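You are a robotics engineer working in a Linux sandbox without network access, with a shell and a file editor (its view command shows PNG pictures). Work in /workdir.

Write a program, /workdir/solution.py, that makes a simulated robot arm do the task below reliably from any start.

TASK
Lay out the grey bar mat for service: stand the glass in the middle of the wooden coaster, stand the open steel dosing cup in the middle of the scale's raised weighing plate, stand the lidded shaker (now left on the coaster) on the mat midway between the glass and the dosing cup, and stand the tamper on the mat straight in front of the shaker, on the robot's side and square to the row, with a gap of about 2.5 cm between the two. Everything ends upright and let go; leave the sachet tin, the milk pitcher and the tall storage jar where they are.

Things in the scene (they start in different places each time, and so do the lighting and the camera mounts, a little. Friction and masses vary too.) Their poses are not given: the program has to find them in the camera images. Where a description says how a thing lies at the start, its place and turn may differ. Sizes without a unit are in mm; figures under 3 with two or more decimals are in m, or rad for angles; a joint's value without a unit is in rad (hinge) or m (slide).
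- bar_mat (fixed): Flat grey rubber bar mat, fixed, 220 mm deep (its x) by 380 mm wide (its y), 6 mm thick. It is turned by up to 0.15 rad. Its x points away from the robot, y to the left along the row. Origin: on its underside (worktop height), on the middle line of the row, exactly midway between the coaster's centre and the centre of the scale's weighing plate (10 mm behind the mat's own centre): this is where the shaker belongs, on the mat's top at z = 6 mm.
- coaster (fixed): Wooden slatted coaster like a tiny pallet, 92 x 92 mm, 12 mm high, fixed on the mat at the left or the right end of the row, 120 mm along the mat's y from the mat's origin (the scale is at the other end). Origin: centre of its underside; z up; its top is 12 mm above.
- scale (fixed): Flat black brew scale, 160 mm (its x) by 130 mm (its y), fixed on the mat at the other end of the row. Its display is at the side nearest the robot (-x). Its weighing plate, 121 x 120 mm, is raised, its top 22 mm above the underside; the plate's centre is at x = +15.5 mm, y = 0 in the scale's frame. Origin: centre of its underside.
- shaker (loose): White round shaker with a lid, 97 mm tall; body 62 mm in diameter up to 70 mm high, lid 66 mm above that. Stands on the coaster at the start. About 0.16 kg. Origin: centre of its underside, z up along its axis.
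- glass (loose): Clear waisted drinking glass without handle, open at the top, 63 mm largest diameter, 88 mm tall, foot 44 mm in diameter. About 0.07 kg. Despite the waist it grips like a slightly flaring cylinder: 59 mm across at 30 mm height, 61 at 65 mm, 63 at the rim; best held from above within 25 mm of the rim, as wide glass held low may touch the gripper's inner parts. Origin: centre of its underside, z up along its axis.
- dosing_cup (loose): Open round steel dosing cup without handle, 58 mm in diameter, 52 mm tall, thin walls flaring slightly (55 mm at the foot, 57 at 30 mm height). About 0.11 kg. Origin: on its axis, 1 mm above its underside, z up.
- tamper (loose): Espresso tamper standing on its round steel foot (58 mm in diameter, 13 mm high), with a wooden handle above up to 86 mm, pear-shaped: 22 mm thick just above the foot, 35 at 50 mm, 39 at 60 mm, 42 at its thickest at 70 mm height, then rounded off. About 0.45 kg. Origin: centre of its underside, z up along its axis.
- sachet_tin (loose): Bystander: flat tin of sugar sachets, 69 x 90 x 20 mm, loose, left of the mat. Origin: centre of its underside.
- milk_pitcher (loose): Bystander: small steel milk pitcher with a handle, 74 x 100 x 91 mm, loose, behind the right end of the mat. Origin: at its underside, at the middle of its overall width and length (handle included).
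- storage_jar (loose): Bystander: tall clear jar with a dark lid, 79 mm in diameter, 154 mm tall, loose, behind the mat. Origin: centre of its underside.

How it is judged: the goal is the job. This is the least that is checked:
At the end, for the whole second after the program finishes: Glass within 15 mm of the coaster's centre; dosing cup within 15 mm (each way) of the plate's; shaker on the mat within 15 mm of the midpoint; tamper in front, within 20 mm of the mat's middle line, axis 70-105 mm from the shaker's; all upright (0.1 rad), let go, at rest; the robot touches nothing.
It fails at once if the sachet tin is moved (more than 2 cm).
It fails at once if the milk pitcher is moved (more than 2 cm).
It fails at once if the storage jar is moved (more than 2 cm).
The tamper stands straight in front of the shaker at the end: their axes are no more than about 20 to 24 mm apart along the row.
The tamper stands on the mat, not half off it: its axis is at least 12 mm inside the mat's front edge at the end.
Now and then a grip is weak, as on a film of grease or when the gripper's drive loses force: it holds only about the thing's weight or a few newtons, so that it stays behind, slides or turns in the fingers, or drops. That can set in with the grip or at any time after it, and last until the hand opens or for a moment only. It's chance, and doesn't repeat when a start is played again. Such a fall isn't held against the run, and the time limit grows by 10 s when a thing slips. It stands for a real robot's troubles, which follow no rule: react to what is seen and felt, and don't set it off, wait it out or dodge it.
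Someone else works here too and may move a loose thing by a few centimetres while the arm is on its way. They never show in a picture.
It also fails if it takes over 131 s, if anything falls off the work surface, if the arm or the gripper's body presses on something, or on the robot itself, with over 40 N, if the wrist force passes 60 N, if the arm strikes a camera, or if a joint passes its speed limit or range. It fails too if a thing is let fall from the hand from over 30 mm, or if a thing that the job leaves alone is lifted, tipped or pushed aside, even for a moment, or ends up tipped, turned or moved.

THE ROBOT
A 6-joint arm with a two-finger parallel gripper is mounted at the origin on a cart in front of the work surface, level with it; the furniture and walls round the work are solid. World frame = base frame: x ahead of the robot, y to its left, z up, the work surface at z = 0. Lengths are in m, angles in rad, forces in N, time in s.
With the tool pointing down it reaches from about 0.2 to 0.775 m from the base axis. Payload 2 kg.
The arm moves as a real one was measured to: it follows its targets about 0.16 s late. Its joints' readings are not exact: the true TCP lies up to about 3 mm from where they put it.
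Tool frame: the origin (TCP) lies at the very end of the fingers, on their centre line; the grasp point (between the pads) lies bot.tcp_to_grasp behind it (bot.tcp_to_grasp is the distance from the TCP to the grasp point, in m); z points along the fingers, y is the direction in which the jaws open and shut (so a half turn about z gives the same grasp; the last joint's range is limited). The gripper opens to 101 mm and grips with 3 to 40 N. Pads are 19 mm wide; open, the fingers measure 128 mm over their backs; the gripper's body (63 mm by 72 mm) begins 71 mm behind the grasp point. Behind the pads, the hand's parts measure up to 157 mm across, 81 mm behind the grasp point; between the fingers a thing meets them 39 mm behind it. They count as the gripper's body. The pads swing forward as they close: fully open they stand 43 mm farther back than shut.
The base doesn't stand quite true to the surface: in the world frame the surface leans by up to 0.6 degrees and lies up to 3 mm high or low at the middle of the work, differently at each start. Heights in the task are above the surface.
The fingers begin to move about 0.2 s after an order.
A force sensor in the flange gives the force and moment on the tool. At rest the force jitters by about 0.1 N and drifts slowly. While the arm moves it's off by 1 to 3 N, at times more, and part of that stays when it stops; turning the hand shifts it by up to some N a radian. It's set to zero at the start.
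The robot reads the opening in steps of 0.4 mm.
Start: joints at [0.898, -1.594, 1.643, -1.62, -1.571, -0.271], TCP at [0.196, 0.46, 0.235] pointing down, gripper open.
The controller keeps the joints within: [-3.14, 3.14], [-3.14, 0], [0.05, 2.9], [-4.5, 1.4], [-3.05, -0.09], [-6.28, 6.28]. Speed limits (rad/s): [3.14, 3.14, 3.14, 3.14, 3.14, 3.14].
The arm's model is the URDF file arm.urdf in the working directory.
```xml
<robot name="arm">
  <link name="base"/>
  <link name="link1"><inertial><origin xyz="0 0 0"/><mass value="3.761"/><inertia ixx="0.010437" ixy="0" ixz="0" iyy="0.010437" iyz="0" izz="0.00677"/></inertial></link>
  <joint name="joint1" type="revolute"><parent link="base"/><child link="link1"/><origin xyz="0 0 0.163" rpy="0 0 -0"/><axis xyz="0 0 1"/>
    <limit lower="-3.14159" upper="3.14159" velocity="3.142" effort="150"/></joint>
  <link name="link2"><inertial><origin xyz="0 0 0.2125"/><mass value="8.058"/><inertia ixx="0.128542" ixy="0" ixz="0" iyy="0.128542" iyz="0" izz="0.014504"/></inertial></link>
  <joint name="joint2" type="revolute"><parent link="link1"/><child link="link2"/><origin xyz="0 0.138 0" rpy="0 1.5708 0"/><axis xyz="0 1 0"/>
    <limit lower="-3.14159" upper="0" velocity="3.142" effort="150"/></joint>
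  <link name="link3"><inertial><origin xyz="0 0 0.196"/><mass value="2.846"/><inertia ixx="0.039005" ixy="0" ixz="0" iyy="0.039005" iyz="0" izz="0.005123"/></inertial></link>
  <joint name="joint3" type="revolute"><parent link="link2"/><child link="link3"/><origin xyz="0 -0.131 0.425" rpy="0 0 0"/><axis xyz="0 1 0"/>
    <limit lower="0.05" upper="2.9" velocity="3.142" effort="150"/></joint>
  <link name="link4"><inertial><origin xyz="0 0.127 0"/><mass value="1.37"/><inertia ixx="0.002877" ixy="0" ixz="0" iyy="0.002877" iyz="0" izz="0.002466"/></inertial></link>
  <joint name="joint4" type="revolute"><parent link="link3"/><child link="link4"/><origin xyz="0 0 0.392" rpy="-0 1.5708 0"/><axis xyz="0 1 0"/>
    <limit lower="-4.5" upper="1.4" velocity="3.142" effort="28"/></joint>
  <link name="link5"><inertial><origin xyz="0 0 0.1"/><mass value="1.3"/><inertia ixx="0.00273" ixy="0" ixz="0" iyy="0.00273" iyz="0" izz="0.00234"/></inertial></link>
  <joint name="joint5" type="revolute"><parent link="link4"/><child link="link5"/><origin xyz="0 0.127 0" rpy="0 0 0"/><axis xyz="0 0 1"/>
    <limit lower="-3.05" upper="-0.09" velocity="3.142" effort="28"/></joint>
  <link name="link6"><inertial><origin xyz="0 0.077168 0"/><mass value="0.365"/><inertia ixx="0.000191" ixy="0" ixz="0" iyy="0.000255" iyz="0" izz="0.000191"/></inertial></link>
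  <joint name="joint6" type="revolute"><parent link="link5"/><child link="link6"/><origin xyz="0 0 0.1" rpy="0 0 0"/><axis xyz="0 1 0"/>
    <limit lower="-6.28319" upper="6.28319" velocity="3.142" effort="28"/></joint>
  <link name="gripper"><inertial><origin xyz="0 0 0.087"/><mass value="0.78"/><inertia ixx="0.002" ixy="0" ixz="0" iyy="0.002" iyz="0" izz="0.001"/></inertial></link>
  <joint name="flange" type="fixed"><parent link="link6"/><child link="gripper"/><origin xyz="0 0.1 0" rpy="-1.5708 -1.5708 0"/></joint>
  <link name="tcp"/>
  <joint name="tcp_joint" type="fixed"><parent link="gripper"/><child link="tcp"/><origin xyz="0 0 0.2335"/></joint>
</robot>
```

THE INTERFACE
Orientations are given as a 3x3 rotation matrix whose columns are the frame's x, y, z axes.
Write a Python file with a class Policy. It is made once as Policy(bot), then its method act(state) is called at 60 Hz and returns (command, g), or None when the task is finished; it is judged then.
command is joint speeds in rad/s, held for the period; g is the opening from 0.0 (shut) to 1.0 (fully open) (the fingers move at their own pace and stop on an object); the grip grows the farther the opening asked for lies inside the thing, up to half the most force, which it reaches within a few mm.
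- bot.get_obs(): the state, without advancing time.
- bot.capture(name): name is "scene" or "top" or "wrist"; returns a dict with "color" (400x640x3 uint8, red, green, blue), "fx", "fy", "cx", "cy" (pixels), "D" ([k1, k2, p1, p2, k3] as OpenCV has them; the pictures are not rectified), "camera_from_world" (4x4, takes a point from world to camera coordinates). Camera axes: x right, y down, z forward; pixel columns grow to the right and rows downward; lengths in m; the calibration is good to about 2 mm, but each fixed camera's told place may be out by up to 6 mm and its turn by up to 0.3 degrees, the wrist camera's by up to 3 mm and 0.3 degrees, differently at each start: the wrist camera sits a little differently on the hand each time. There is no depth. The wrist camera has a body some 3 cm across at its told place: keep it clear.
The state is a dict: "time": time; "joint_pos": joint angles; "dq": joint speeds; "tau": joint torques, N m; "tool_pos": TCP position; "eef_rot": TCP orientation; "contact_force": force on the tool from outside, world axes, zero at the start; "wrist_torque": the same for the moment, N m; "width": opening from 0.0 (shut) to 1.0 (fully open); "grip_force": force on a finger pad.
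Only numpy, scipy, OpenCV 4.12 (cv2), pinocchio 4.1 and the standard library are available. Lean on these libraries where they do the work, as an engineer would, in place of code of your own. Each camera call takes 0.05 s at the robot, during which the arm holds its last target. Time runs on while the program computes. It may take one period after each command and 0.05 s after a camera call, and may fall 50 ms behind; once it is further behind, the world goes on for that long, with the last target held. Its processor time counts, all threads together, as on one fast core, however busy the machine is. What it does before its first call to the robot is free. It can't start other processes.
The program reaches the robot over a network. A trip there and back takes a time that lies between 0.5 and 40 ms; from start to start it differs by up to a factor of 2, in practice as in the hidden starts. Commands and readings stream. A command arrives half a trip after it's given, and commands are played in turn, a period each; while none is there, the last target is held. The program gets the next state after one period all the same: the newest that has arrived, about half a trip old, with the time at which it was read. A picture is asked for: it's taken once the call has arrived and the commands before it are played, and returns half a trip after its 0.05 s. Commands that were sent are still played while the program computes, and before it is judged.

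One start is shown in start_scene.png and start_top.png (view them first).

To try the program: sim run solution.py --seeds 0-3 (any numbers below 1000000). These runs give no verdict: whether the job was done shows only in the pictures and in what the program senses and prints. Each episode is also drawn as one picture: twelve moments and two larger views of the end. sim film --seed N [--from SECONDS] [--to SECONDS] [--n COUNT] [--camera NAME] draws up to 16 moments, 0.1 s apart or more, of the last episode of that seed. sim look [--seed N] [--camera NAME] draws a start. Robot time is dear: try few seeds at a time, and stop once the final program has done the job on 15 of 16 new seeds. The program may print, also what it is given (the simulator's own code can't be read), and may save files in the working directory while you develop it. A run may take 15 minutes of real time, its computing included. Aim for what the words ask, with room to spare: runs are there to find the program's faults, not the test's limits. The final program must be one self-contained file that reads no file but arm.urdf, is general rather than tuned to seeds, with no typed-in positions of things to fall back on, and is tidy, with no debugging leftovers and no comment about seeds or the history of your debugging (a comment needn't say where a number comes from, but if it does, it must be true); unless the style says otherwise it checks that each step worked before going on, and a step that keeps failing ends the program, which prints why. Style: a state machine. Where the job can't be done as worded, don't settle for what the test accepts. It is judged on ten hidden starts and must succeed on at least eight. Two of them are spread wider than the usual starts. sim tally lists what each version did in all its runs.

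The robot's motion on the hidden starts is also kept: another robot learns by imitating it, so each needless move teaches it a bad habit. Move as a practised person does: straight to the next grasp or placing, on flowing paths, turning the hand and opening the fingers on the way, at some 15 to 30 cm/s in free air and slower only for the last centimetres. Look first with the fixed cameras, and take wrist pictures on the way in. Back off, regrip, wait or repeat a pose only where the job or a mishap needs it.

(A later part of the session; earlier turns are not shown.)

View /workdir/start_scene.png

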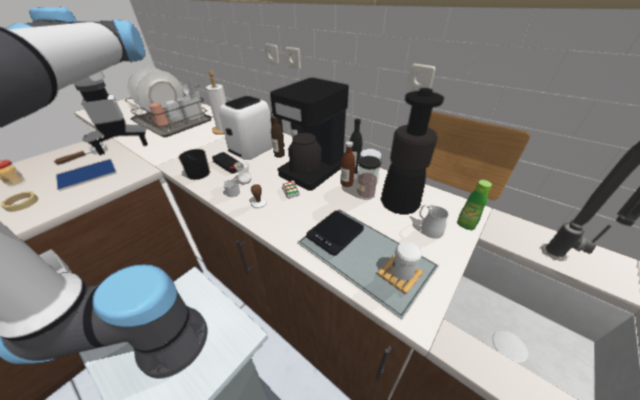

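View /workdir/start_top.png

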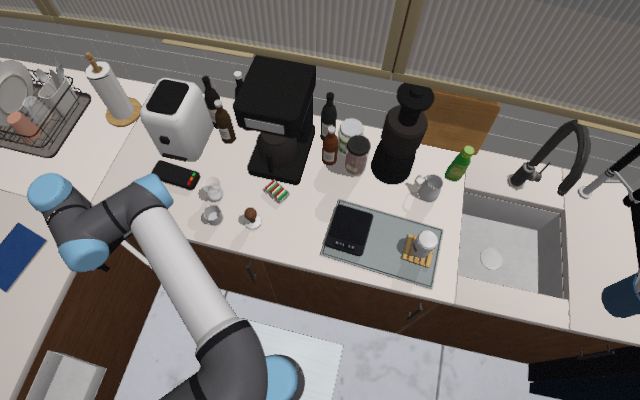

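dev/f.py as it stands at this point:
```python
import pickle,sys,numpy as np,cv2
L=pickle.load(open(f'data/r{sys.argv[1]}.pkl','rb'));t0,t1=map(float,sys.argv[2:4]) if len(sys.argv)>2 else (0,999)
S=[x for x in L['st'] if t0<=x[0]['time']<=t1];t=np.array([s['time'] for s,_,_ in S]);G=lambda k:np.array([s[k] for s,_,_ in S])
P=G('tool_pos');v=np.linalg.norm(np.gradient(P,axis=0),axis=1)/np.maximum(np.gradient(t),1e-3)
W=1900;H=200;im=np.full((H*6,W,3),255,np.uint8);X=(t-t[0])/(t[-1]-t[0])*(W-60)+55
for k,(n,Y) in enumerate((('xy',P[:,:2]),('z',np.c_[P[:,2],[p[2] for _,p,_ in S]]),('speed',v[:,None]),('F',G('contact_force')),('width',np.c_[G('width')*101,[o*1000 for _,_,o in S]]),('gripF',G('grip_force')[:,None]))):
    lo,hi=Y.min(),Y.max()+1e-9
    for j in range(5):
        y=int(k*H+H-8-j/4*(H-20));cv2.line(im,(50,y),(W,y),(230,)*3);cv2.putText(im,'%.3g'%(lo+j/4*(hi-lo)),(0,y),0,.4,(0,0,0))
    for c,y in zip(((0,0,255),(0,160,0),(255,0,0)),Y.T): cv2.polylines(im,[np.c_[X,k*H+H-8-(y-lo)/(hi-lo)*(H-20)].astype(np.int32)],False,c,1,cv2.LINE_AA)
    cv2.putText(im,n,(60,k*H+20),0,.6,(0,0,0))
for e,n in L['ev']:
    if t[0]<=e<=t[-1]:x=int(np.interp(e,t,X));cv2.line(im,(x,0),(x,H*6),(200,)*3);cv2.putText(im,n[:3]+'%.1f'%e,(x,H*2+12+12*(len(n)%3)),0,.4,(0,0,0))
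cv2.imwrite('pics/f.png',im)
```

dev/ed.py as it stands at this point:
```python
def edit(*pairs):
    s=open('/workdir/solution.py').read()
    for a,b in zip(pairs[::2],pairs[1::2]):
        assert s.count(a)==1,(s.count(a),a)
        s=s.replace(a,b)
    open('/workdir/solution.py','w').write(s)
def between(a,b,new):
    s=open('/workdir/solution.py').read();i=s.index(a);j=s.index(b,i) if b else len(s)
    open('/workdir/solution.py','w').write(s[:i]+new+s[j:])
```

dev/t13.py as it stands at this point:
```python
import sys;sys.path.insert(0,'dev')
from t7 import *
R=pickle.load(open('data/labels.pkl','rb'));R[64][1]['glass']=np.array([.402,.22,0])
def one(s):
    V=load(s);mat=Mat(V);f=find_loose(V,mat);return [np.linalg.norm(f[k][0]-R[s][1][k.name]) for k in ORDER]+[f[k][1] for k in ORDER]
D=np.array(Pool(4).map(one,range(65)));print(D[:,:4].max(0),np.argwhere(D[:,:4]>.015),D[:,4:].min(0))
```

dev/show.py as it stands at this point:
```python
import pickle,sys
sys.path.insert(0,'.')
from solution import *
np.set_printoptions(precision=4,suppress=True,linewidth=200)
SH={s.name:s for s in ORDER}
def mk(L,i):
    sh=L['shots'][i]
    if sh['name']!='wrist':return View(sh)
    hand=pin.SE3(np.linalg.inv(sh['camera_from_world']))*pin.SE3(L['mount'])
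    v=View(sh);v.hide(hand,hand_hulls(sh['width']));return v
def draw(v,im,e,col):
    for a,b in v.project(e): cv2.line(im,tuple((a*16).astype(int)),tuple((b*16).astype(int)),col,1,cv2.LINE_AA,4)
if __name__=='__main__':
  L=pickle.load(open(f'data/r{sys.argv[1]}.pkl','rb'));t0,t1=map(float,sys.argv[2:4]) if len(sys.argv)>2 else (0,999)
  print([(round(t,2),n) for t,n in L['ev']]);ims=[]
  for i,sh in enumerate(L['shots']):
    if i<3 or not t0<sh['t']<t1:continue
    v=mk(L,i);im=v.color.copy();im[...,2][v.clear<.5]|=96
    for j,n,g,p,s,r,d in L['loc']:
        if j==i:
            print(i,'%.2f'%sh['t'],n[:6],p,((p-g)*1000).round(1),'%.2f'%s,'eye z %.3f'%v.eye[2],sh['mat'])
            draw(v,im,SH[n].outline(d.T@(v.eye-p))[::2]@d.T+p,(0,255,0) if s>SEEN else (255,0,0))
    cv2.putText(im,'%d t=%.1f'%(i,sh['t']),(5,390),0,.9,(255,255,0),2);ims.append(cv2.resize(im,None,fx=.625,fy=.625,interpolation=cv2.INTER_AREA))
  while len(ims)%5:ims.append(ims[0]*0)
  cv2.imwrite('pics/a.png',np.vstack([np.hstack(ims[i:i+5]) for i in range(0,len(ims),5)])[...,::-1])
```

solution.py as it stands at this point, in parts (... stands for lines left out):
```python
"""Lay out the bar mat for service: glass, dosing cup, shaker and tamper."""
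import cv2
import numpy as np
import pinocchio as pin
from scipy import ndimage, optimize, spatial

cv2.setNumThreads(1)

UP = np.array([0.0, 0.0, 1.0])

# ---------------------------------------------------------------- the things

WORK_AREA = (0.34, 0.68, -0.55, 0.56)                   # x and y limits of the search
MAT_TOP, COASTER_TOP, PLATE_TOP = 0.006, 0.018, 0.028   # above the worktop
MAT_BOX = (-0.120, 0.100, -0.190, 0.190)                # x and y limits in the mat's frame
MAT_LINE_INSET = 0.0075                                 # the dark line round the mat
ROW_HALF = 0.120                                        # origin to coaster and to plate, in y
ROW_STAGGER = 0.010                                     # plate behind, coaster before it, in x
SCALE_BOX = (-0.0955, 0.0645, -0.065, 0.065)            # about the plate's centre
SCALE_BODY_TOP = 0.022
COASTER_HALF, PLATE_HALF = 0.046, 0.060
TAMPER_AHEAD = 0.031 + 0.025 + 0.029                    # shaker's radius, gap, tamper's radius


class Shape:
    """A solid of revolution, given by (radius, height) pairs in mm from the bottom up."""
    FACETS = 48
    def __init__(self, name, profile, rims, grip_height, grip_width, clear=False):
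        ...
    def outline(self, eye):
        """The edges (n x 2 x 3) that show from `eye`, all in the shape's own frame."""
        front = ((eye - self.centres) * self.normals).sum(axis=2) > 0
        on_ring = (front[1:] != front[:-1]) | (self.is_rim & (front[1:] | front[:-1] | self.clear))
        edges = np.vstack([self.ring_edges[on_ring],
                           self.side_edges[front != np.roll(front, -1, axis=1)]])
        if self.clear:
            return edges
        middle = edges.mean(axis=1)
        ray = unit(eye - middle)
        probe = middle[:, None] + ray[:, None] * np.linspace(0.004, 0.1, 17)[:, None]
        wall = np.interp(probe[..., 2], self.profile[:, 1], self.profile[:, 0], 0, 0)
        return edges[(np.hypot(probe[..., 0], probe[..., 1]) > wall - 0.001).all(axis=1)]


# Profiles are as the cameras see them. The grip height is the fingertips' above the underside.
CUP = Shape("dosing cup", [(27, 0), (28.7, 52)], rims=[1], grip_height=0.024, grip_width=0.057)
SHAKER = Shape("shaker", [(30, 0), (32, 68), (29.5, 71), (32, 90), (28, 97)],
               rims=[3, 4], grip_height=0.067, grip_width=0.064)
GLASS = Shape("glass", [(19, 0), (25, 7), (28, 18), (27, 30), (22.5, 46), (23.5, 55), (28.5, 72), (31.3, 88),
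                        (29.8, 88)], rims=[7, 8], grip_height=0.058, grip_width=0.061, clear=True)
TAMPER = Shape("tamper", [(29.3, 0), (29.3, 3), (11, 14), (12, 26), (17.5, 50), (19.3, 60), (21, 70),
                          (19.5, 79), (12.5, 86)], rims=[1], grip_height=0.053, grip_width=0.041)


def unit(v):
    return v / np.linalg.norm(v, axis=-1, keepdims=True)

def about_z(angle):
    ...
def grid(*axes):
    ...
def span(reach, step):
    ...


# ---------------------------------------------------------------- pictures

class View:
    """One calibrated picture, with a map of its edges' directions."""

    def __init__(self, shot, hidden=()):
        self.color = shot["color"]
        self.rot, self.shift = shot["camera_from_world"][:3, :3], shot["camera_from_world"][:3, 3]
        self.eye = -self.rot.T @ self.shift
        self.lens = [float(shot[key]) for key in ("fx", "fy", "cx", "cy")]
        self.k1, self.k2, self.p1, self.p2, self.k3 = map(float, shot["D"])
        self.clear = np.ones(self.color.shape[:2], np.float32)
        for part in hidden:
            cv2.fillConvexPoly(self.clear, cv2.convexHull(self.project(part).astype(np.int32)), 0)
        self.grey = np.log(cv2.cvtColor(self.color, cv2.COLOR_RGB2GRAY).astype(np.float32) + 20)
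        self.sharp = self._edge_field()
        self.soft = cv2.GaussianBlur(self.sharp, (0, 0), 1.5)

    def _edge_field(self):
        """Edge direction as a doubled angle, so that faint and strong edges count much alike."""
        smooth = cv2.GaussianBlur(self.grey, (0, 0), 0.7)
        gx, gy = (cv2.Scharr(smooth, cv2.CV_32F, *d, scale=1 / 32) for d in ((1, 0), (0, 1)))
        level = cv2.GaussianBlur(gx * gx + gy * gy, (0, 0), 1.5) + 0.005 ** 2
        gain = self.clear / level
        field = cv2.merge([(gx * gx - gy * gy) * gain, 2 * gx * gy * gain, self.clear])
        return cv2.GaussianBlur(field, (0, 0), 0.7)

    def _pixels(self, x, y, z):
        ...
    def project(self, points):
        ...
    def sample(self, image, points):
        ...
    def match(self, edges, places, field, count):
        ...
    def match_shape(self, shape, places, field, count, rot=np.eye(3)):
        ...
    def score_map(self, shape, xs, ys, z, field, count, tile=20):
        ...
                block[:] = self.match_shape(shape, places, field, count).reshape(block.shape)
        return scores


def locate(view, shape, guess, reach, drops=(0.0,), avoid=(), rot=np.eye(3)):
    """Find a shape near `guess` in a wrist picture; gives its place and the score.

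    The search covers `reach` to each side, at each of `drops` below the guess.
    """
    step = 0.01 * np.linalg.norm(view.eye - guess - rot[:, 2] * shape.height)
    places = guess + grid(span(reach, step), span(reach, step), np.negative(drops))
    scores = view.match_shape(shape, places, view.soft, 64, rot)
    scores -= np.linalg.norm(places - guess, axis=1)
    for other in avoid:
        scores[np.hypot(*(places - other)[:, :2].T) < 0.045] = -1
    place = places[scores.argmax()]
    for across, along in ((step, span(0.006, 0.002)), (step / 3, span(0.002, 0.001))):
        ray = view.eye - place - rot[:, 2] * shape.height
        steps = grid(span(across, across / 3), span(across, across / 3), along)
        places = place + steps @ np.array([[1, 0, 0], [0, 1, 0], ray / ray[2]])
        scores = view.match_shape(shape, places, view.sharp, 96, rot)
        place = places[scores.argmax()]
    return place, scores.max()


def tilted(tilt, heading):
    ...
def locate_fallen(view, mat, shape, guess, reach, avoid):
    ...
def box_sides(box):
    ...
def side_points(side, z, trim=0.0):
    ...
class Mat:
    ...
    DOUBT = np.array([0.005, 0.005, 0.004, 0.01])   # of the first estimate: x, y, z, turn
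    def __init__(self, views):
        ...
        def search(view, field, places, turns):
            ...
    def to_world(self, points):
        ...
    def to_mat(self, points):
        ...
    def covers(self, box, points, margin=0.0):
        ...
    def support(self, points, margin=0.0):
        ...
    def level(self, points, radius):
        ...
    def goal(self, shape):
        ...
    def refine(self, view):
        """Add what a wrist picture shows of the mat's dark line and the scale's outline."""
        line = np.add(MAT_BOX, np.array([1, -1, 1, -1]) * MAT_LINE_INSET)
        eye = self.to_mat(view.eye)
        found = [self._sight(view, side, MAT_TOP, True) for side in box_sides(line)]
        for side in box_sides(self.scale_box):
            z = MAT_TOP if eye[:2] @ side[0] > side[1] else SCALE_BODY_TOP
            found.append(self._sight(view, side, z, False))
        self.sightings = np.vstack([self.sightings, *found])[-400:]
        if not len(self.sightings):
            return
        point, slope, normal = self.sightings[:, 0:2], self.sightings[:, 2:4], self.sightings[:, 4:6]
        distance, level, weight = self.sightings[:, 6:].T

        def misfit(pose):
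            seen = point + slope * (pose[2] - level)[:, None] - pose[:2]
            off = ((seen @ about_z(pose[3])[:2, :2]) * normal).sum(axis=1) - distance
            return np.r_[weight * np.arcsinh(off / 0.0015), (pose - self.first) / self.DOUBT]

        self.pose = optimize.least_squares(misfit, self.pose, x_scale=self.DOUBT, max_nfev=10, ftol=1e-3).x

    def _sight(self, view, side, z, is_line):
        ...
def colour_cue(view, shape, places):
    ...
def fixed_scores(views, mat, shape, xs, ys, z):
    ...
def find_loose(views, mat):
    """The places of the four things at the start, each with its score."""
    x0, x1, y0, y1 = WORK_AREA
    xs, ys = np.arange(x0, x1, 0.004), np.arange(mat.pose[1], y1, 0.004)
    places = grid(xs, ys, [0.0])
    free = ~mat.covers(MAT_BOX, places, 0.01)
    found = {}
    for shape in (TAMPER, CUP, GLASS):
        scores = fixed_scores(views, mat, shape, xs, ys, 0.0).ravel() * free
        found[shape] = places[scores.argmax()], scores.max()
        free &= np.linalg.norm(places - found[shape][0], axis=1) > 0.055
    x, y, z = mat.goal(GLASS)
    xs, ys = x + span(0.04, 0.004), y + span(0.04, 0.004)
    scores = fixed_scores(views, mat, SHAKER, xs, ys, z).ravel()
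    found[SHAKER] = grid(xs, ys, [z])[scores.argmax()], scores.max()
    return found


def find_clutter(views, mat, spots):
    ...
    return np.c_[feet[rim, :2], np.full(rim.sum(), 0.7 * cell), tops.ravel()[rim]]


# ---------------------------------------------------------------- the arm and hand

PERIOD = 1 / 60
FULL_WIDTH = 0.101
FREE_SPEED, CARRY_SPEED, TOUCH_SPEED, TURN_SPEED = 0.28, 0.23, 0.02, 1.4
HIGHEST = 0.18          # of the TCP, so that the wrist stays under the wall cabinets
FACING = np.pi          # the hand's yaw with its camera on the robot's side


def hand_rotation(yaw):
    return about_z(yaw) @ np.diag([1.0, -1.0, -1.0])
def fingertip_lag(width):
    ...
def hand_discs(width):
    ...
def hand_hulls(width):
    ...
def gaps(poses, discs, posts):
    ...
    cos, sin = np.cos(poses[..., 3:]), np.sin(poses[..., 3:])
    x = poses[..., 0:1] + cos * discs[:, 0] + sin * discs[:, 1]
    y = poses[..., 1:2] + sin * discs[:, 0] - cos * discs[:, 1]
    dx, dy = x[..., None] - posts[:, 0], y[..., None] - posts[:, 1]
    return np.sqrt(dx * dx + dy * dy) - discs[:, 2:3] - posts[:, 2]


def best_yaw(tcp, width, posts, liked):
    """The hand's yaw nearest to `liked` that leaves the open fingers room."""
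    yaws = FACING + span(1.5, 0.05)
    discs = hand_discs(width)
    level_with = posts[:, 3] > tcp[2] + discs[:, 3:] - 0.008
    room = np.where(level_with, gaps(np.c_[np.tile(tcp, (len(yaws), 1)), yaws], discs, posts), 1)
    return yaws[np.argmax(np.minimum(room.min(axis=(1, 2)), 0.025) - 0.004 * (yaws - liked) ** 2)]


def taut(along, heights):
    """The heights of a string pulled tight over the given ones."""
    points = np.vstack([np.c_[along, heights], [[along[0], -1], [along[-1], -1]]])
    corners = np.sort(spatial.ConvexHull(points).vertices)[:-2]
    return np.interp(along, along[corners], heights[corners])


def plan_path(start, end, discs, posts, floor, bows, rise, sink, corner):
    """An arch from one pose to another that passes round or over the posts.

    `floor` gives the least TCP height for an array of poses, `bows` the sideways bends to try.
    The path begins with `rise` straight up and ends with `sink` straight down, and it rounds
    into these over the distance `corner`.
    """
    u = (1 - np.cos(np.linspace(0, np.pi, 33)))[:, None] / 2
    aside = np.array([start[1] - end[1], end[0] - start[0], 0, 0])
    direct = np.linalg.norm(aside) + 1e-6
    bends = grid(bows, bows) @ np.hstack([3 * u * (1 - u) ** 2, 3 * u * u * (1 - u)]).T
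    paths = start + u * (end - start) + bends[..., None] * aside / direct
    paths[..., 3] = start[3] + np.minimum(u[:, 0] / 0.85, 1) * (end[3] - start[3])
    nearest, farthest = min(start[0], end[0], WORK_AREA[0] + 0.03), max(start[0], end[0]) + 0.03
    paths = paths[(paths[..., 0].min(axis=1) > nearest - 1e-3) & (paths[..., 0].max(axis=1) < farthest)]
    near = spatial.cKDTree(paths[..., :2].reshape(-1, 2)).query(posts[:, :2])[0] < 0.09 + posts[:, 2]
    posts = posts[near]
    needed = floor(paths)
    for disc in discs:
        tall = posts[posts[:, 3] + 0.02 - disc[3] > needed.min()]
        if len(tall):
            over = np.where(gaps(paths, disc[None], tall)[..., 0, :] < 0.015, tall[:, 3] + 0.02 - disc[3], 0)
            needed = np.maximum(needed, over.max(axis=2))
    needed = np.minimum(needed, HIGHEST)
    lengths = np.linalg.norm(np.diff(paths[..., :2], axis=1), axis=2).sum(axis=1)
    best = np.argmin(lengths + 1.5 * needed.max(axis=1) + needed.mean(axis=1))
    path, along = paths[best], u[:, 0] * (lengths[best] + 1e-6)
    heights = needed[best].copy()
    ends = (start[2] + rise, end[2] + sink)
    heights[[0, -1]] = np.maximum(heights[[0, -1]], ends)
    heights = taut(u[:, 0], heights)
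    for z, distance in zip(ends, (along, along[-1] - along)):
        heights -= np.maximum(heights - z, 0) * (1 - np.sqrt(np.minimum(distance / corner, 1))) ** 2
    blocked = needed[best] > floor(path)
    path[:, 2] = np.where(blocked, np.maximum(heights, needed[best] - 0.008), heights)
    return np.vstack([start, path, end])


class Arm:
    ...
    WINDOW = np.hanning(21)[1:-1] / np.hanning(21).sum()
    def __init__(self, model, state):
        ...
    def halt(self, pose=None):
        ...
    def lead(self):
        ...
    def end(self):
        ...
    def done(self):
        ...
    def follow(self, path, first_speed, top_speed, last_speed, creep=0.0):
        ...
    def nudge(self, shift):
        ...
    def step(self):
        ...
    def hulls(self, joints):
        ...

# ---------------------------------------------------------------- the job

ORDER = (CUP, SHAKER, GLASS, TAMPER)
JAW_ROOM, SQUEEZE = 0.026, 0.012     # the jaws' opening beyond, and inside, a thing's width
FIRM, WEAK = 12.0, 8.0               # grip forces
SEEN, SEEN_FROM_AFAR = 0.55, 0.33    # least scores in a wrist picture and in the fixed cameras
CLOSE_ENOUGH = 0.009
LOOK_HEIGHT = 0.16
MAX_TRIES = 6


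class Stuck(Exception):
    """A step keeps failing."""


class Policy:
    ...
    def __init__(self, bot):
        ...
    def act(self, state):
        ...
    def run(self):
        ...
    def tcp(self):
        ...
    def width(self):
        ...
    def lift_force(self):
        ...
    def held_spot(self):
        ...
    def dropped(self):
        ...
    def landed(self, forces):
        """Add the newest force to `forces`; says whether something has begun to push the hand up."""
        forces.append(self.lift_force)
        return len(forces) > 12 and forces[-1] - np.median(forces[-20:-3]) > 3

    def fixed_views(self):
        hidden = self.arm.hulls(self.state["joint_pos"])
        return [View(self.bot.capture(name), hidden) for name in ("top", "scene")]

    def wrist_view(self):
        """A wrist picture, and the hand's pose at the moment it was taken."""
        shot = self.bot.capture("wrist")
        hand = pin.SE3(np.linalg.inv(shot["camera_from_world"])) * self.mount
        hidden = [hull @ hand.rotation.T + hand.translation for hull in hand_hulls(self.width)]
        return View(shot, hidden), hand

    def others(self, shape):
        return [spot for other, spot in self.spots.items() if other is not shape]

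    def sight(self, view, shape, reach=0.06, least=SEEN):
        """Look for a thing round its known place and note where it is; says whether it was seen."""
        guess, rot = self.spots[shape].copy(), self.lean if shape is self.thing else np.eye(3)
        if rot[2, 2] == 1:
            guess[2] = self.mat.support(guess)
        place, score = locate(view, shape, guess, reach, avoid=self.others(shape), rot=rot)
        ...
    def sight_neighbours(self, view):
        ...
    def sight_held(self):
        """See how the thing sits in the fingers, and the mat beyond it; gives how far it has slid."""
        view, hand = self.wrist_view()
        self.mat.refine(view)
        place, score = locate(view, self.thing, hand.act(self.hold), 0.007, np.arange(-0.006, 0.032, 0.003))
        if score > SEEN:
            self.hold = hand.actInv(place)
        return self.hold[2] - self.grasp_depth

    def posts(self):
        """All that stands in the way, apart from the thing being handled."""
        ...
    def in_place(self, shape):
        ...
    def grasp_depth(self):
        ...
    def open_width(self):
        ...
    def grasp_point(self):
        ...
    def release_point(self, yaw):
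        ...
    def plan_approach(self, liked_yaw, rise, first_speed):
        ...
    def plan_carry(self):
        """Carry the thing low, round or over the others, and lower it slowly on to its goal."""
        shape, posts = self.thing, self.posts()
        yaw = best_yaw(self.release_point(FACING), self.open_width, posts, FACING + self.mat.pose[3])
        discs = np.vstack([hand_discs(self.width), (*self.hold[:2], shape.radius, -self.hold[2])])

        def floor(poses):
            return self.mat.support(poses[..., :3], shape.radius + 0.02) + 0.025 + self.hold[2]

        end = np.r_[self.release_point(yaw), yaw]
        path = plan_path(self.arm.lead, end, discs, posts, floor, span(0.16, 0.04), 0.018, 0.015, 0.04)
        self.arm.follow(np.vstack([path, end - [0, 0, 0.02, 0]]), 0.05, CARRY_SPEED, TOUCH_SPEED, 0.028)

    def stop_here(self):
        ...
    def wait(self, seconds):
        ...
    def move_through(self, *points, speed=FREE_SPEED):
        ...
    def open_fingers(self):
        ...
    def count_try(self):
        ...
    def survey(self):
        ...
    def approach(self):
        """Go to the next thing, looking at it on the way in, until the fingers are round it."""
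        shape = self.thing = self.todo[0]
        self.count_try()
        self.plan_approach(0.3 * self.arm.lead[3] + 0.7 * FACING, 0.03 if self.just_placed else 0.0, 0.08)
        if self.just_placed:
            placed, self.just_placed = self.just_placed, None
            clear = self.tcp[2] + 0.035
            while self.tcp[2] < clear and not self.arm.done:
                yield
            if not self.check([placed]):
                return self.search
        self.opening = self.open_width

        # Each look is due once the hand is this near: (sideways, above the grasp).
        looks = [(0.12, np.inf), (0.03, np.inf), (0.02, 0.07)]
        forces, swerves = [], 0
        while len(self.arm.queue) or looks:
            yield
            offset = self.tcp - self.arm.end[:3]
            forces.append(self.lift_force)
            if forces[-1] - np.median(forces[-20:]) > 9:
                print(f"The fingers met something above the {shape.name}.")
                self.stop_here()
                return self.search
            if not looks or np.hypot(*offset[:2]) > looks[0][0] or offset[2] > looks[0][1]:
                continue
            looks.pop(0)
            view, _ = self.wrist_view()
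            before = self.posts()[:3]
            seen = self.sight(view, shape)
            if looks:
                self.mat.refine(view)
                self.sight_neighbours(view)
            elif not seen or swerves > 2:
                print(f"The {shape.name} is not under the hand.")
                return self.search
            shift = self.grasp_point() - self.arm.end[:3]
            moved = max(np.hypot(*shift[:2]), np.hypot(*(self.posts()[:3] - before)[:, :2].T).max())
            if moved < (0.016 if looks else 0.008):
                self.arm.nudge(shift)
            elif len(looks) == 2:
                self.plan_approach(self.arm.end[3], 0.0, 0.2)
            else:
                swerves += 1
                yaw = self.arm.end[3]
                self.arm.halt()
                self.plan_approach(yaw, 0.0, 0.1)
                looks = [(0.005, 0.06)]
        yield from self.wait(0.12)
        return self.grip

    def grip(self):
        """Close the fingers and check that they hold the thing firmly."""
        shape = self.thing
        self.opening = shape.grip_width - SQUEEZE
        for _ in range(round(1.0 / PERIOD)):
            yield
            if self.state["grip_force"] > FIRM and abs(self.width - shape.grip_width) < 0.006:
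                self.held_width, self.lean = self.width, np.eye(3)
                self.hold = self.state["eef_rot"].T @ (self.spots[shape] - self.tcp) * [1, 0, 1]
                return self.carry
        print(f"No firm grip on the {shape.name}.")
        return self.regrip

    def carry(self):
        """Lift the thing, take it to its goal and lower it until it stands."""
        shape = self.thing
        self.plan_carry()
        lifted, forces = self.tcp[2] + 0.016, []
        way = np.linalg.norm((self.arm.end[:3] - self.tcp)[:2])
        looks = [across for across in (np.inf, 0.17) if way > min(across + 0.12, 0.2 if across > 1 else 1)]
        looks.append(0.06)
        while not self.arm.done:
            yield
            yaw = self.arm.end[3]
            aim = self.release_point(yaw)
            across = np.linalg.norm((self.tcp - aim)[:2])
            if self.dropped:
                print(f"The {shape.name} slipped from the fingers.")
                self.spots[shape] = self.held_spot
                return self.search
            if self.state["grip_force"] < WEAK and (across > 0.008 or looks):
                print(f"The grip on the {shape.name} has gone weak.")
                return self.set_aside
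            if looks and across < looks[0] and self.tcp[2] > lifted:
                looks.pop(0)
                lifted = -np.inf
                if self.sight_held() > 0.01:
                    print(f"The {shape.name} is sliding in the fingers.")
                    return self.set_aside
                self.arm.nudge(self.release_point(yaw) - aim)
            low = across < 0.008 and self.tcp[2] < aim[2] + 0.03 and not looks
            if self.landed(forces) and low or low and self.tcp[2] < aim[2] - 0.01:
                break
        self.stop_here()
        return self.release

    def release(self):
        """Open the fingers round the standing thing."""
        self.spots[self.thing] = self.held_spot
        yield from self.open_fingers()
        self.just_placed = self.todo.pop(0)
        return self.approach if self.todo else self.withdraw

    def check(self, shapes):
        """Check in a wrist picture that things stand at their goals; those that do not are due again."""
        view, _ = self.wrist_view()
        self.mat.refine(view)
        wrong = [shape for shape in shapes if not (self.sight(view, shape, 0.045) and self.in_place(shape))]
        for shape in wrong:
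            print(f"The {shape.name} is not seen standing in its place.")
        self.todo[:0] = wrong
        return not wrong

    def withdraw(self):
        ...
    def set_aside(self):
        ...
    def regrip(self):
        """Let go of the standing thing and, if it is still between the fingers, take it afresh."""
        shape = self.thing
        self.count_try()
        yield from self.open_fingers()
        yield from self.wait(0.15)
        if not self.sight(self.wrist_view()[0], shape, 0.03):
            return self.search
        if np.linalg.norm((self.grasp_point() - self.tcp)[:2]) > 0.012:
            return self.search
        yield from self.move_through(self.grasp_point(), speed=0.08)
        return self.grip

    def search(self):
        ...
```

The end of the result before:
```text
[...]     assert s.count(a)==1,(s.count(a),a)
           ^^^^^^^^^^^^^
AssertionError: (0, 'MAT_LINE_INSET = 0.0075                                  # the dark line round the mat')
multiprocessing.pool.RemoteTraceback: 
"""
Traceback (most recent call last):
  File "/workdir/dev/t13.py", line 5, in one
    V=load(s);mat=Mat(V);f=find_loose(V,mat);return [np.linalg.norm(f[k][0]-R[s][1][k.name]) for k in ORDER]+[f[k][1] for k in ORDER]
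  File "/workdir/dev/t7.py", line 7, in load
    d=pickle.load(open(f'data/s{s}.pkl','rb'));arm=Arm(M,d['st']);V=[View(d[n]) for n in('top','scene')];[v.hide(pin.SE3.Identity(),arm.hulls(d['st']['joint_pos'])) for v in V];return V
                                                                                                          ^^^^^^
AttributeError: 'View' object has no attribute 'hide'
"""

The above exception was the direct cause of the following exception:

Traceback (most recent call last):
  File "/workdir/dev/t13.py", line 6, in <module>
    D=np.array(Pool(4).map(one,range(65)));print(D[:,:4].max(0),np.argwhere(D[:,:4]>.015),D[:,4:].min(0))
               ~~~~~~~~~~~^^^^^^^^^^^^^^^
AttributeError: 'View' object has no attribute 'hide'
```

```bash
cd /workdir; sim film --seed 9 --from 18.5 --to 20.2 --n 12 --camera wrist; python3 dev/f.py 11 4 16; python3 - <<'E'
import pickle,cv2,numpy as np
ims=[pickle.load(open(f'data/r{s}.pkl','rb'))['shots'][-1]['color'] for s in(8,9,10,11)]
cv2.imwrite('pics/a.png',np.vstack([np.hstack(ims[:2]),np.hstack(ims[2:])])[...,::-1])
E
for s in 8 9 10 11; do cp data/r$s.pkl data/lying$s.pkl; done; ls -t pics | head -3
```

View /workdir/pics/a.png

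View /workdir/pics/f.png

```text
picture: /workdir/pics/part_0_9.png
a.png
f.png
part_0_9.png
```

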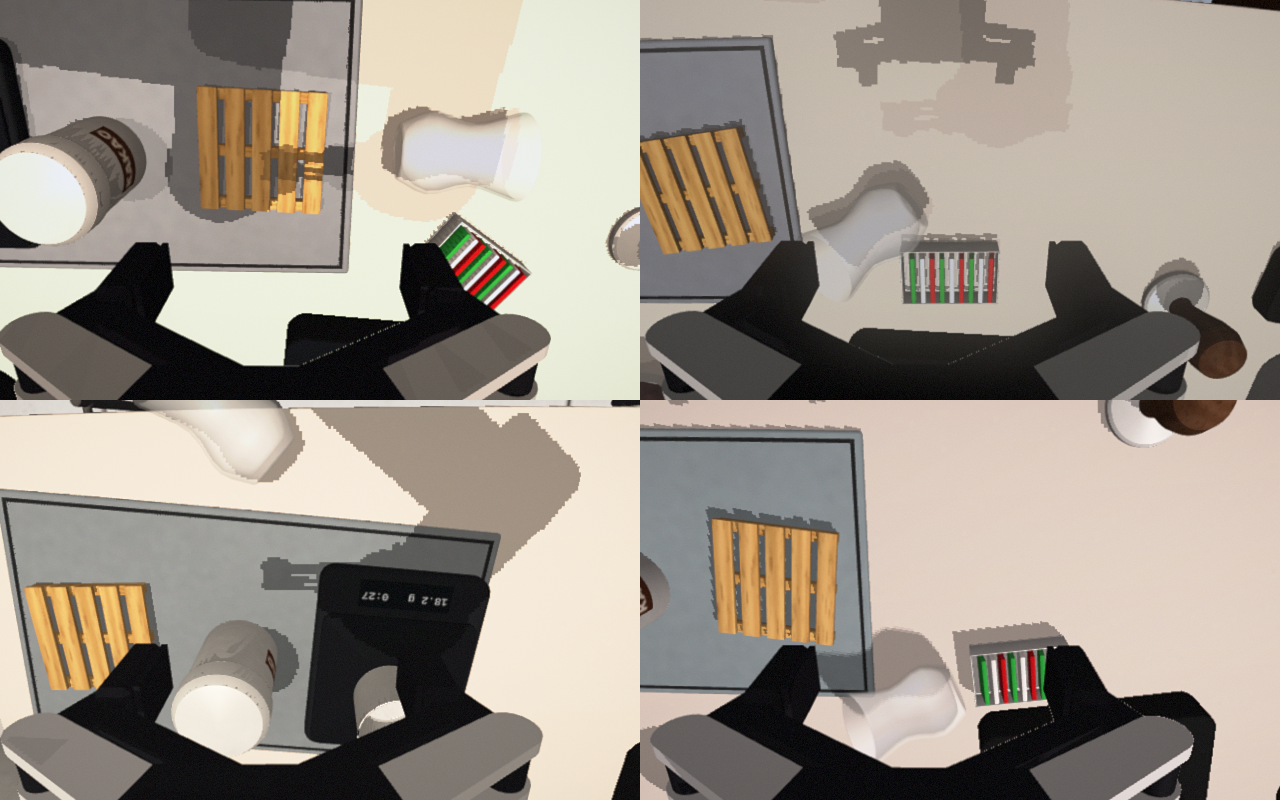

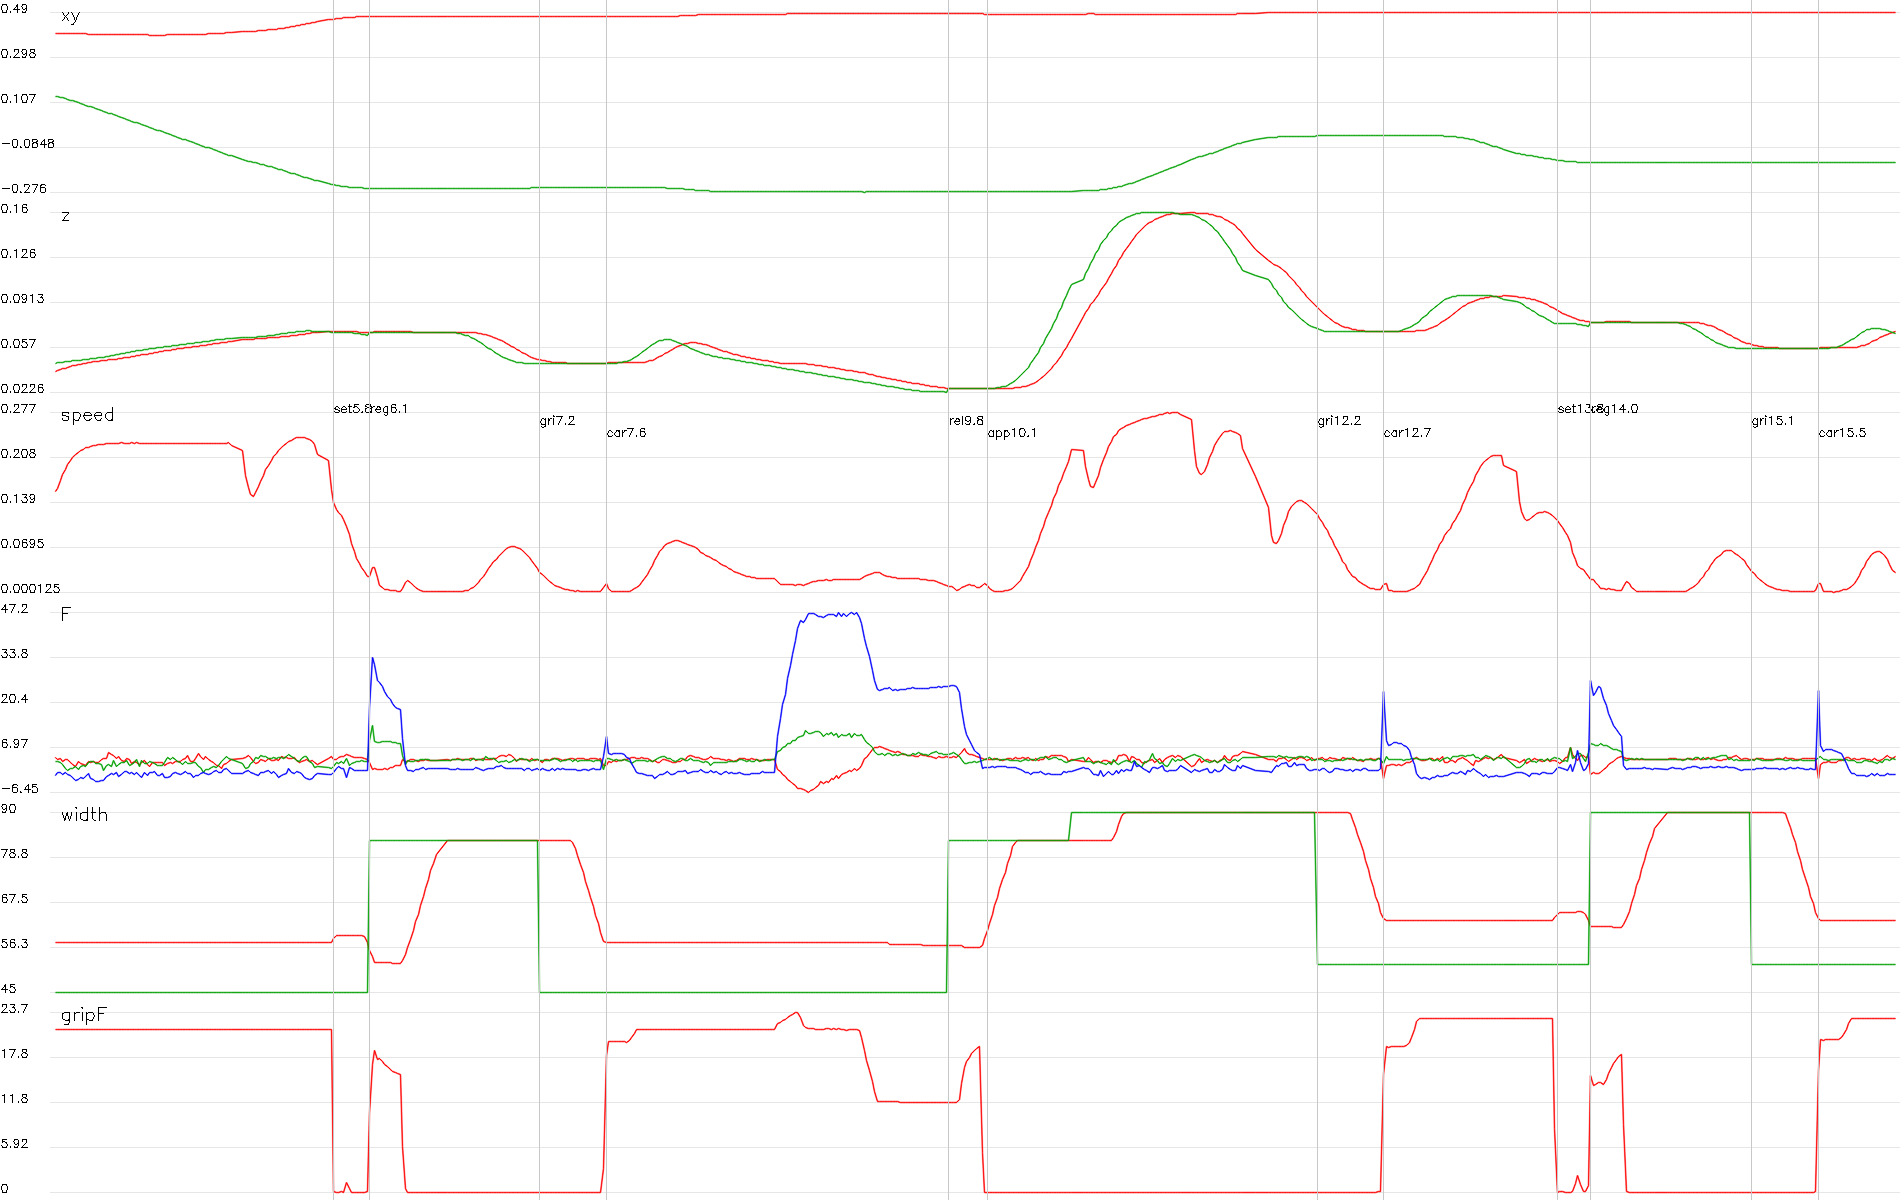

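```bash
cd /workdir/dev; cp ../solution.py v1.py; python3 - <<'E'
from ed import *
edit('[(27, 0), (28.7, 52)]','[(27, 0), (29.3, 52)]','[(29.3, 0), (29.3, 3), (11','[(29, 0), (29, 6), (11',
'MAT_LINE_INSET = 0.0075                                 # the','MAT_LINE_INSET, MAT_LINE_TOP = 0.0075, 0.0085           # the',
'(-0.0955, 0.0645, -0.065, 0.065)            # about','(-0.096, 0.062, -0.065, 0.065)              # its outline, about',
'SCALE_BODY_TOP = 0.022','SCALE_NEAR, SCALE_FAR = 0.012, 0.024                    # heights at which that outline shows',
'self._sight(view, side, MAT_TOP, True)','self._sight(view, side, MAT_LINE_TOP, True)',
'z = MAT_TOP if eye[:2] @ side[0] > side[1] else SCALE_BODY_TOP','z = SCALE_NEAR if eye[:2] @ side[0] > side[1] else SCALE_FAR',
'''        place = places[scores.argmax()]
    return place, scores.max()''','''        best = np.argmax(scores - np.minimum(12 * np.abs(places[:, 2] - guess[2]), 0.08))
        place = places[best]
    return place, scores[best]''',
"    The search covers `reach` to each side, at each of `drops` below the guess.","    The search covers `reach` to each side, at each of `drops` below the guess. One picture says\n    little about height, so the guessed height is given up only for a clearly better fit.",
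'''    found = {}
    for shape in (TAMPER, CUP, GLASS):
        scores = fixed_scores(views, mat, shape, xs, ys, 0.0).ravel() * free
        found[shape] = places[scores.argmax()], scores.max()
        free &= np.linalg.norm(places - found[shape][0], axis=1) > 0.055
''','''    maps = {shape: fixed_scores(views, mat, shape, xs, ys, 0.0).ravel() for shape in (TAMPER, CUP, GLASS)}

    def assign(order):
        found, left = {}, free.copy()
        for shape in order:
            best = np.argmax(maps[shape] * left)
            found[shape] = places[best], maps[shape][best]
            left &= np.linalg.norm(places - places[best], axis=1) > 0.055
        return found

    found = max(map(assign, itertools.permutations(maps)), key=lambda f: sum(s for _, s in f.values()))
''',
'import cv2\n','import itertools\n\nimport cv2\n',
'''    needed = floor(paths)
''','''    needed, crowding = floor(paths), np.zeros(len(paths))
''',
'''            over = np.where(gaps(paths, disc[None], tall)[..., 0, :] < 0.015, tall[:, 3] + 0.02 - disc[3], 0)
            needed = np.maximum(needed, over.max(axis=2))
''','''            room = gaps(paths, disc[None], tall)[..., 0, :]
            needed = np.maximum(needed, np.where(room < 0.015, tall[:, 3] + 0.02 - disc[3], 0).max(axis=2))
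            crowding = np.maximum(crowding, np.clip(0.045 - room.min(axis=2), 0, 0.03).mean(axis=1))
''',
"lengths + 1.5 * needed.max(axis=1) + needed.mean(axis=1))","lengths + 1.5 * needed.max(axis=1) + needed.mean(axis=1) + 5 * crowding)",
"np.median(forces[-20:-3]) > 3","np.median(forces[-20:-3]) > 5",
'''    def wrist_view(self):
        """A wrist picture, and the hand's pose at the moment it was taken."""
        shot = self.bot.capture("wrist")
        hand = pin.SE3(np.linalg.inv(shot["camera_from_world"])) * self.mount
        hidden = [hull @ hand.rotation.T + hand.translation for hull in hand_hulls(self.width)]
        return View(shot, hidden), hand
''','''    def wrist_view(self):
        """A wrist picture with the hand masked out."""
        shot = self.bot.capture("wrist")
        view = View(shot)
        view.hide(self.hand_pose(shot), hand_hulls(self.width))
        return view

    def hand_pose(self, shot):
        """Where the hand was at the moment a wrist picture was taken."""
        return pin.SE3(np.linalg.inv(shot["camera_from_world"])) * self.mount
''',
'''        view, hand = self.wrist_view()
        self.mat.refine(view)
        place, score''','''        shot = self.bot.capture("wrist")
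        view, hand = View(shot), self.hand_pose(shot)
        place, score''',
'''            self.hold = hand.actInv(place)
''','''            self.hold = hand.actInv(place)
        r, tall = self.thing.radius, self.thing.height
        view.hide(hand, hand_hulls(self.width) + [self.hold + grid([-r, r], [-r, r], [0, -tall])])
        self.mat.refine(view)
''',
'''        hidden = self.arm.hulls(self.state["joint_pos"])
        return [View(self.bot.capture(name), hidden) for name in ("top", "scene")]
''','''        """The fixed cameras' pictures with the arm masked out."""
        views = [View(self.bot.capture(name)) for name in ("top", "scene")]
        for view in views:
            view.hide(pin.SE3.Identity(), self.arm.hulls(self.state["joint_pos"]))
        return views
''',
"def __init__(self, shot, hidden=()):","def __init__(self, shot):",
'''        for part in hidden:
            cv2.fillConvexPoly(self.clear, cv2.convexHull(self.project(part).astype(np.int32)), 0)
''','',
'''    def _edge_field(self):''','''    def hide(self, frame, hulls):
        """Mask out convex point sets, given in `frame`."""
        for hull in hulls:
            corners = self.project(hull @ frame.rotation.T + frame.translation).astype(np.int32)
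            for image in (self.clear, self.sharp, self.soft):
                cv2.fillConvexPoly(image, cv2.convexHull(corners), 0)

    def _edge_field(self):''',
'''        gain = self.clear / level
        field = cv2.merge([(gx * gx - gy * gy) * gain, 2 * gx * gy * gain, self.clear])''','''        field = cv2.merge([(gx * gx - gy * gy) / level, 2 * gx * gy / level, self.clear])''',
"self.sight(self.wrist_view()[0], shape, 0.03)","self.sight(self.wrist_view(), shape, 0.03)",
"grip_height=0.058","grip_height=0.055","0.28, 0.23, 0.02, 1.4","0.28, 0.20, 0.02, 1.4",
"+ 0.025 + self.hold[2]","+ SKIM + self.hold[2]","span(0.16, 0.04), 0.018, 0.015, 0.04)","span(0.16, 0.04), 0.013, 0.012, 0.03)",
"CLOSE_ENOUGH = 0.009\n","CLOSE_ENOUGH = 0.009\nSKIM = 0.017                         # a carried thing's height over what is under it\n",
"    heights = taut(u[:, 0], heights)\n","    heights = ramped(along, heights)\n",
"TOUCH_SPEED, 0.028)","TOUCH_SPEED, 0.026)",
)
s=open('../solution.py').read().replace("view, _ = self.wrist_view()","view = self.wrist_view()");open('../solution.py','w').write(s)
between("        # Each look is due once","    def grip(self)",'''        # Each look is due once the hand is this near the grasp: (sideways, above).
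        looks = [(0.11, np.inf), (0.02, 0.075)]
        forces, swerves = [], 0
        while len(self.arm.queue) or looks:
            yield
            forces.append(self.lift_force)
            if forces[-1] - np.median(forces[-20:]) > 9:
                print(f"The fingers met something above the {shape.name}.")
                self.stop_here()
                return self.search
            offset = self.tcp - self.arm.end[:3]
            if not looks or np.hypot(*offset[:2]) > looks[0][0] or offset[2] > looks[0][1]:
                continue
            looks.pop(0)
            view, before = self.wrist_view(), self.posts()
            if not (self.sight(view, shape) or looks) or swerves > 2:
                print(f"The {shape.name} is not under the hand.")
                return self.search
            self.sight_neighbours(view)
            self.mat.refine(view)
            end, posts = self.arm.end, self.posts()
            shift = self.grasp_point() - end[:3]
            neighbour_moved = np.hypot(*(posts - before)[:, :2].T).max() > 0.012
            crowded = neighbour_moved and finger_room(end[None], self.open_width, posts)[0] < 0.012
            if np.hypot(*shift[:2]) < (0.016 if looks else 0.008) and not crowded:
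                self.arm.nudge(shift)
            elif looks:
                self.plan_approach(end[3], 0.0, 0.2)
            else:
                swerves += 1
                self.arm.halt()
                self.plan_approach(end[3], 0.0, 0.1)
                looks = [(0.005, 0.06)]
        yield from self.wait(0.12)
        return self.grip

''')
between("def best_yaw","def plan_path",'''def finger_room(poses, width, posts):
    """The least gap between the open hand and any post that is level with it, at each pose."""
    discs = hand_discs(width)
    level_with = posts[:, 3] > poses[:, 2, None, None] + discs[:, 3:] - 0.008
    return np.where(level_with, gaps(poses, discs, posts), 1).min(axis=(1, 2))


def best_yaw(tcp, width, posts, liked):
    """The hand's yaw nearest to `liked` that leaves the open fingers room."""
    yaws = FACING + span(1.5, 0.05)
    room = finger_room(np.c_[np.tile(tcp, (len(yaws), 1)), yaws], width, posts)
    return yaws[np.argmax(np.minimum(room, 0.025) - 0.004 * (yaws - liked) ** 2)]


def ramped(along, heights):
    """The lowest profile over the given heights that has gentle slopes and no dips."""
    heights = (heights - 0.25 * np.abs(along[:, None] - along)).max(axis=1)
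    return np.minimum(np.maximum.accumulate(heights), np.maximum.accumulate(heights[::-1])[::-1])


''')
between("        lifted, forces = self.tcp","    def release(self)",'''        # Looks are due at these distances from the goal: after the lift, on the way, before landing.
        way = np.linalg.norm((self.arm.end[:3] - self.tcp)[:2])
        looks = [way] * int(way > 0.2) + [0.17] * int(way > 0.32) + [0.06]
        forces, steady_grip = [], None
        while not self.arm.done:
            yield
            yaw, grip = self.arm.end[3], self.state["grip_force"]
            aim = self.release_point(yaw)
            across = np.linalg.norm((self.tcp - aim)[:2])
            touching, lifted = self.landed(forces), len(forces) * PERIOD > 0.5
            lowering = lifted and not looks and across < 0.008
            if self.dropped:
                print(f"The {shape.name} slipped from the fingers.")
                self.spots[shape] = self.held_spot
                return self.search
            if lowering and (touching or self.tcp[2] < aim[2] - 0.01):
                break
            if grip < WEAK and not lowering:
                print(f"The grip on the {shape.name} has gone weak.")
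                return self.set_aside
            due = lifted and looks and across < looks[0] + 0.01
            if due or steady_grip and abs(grip - steady_grip) > 1.0 and not lowering:
                looks, steady_grip = looks[bool(due):], grip
                if self.sight_held() > 0.011:
                    print(f"The {shape.name} is sliding in the fingers.")
                    return self.set_aside
                self.arm.nudge(self.release_point(yaw) - aim)
        self.stop_here()
        return self.release

''')
E
cd ..; python3 dev/t13.py; cat > dev/t14.py <<'E'
import sys,time;sys.path.insert(0,'dev')
from show import *
for s in(8,9,10,11):
    L=pickle.load(open(f'data/lying{s}.pkl','rb'));mat=Mat.__new__(Mat);mat.__dict__=L['mat'];v=mk(L,len(L['shots'])-1);g=L['loc'][-1][2];t=time.time()
    p,r,sc=locate_fallen(v,mat,GLASS,g,.12,[]);print(s,g,p,r[:,2],sc,time.time()-t,L['loc'][-1][4])
    # pictures without the glass
    for i in(4,5):
        v=mk(L,i);g=[l for l in L['loc'] if l[0]==i][0][3];p,r,sc=locate_fallen(v,mat,GLASS,g+[.03,0,0],.12,[g]);print('   empty',r[2,2],sc)
for s in range(2,8):
    L=pickle.load(open(f'data/r{s}.pkl','rb'));T=np.array([x[0]['time'] for x in L['st']]);G=np.array([x[0]['grip_force'] for x in L['st']])
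    print([round(float(np.ptp(G[(T>a+.5)&(T<b-.3)])),2) for (a,n),(b,m) in zip(L['ev'],L['ev'][1:]) if n=='carry' and m=='release'])
E
python3 dev/t14.py
```

```text
[0.0057 0.0057 0.0312 0.0057] [[27  2]
 [48  2]] [0.7155 0.6066 0.4377 0.5882]
8 [0.4908 0.1045 0.0202] [0.4145 0.0476 0.0331] [-0.0748  0.9922  0.0998] 1.0208312 1.1098787784576416 0.32820919156074524
   empty 0.11545982705916691 1.0419636
   empty 0.9996875162757026 0.77921486
9 [0.4666 0.1807 0.0023] [0.5082 0.1622 0.0213] [ 0.6431 -0.7641  0.0505] 0.7463263 0.8599526882171631 0.18396107852458954
   empty 7.023644732959357e-17 1.041649
   empty 0.017335890870985127 0.87875134
10 [ 0.4488 -0.1999  0.0071] [ 0.5546 -0.109   0.0626] [-0.0997 -0.9938 -0.05  ] 1.1828314 1.0690536499023438 0.3043229281902313
   empty 0.013011407121028305 0.85171455
   empty 6.123233995736766e-17 0.66986316
11 [ 0.4865  0.0981 -0.0001] [ 0.4831 -0.0207  0.0381] [-0.9892  0.145  -0.0203] 0.839758 1.2076442241668701 0.33213818073272705
   empty -0.02499739591471227 0.7462525
   empty -0.009368327966137993 0.9261872
[0.01, 0.01, 0.01, 0.05]
[0.01, 0.01, 0.02, 0.04]
[0.01, 0.01, 0.01, 0.03]
[0.01, 0.01, 0.01, 0.02]
[0.02, 0.01, 0.01, 0.02]
[0.01, 0.02, 7.02, 4.88]
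```

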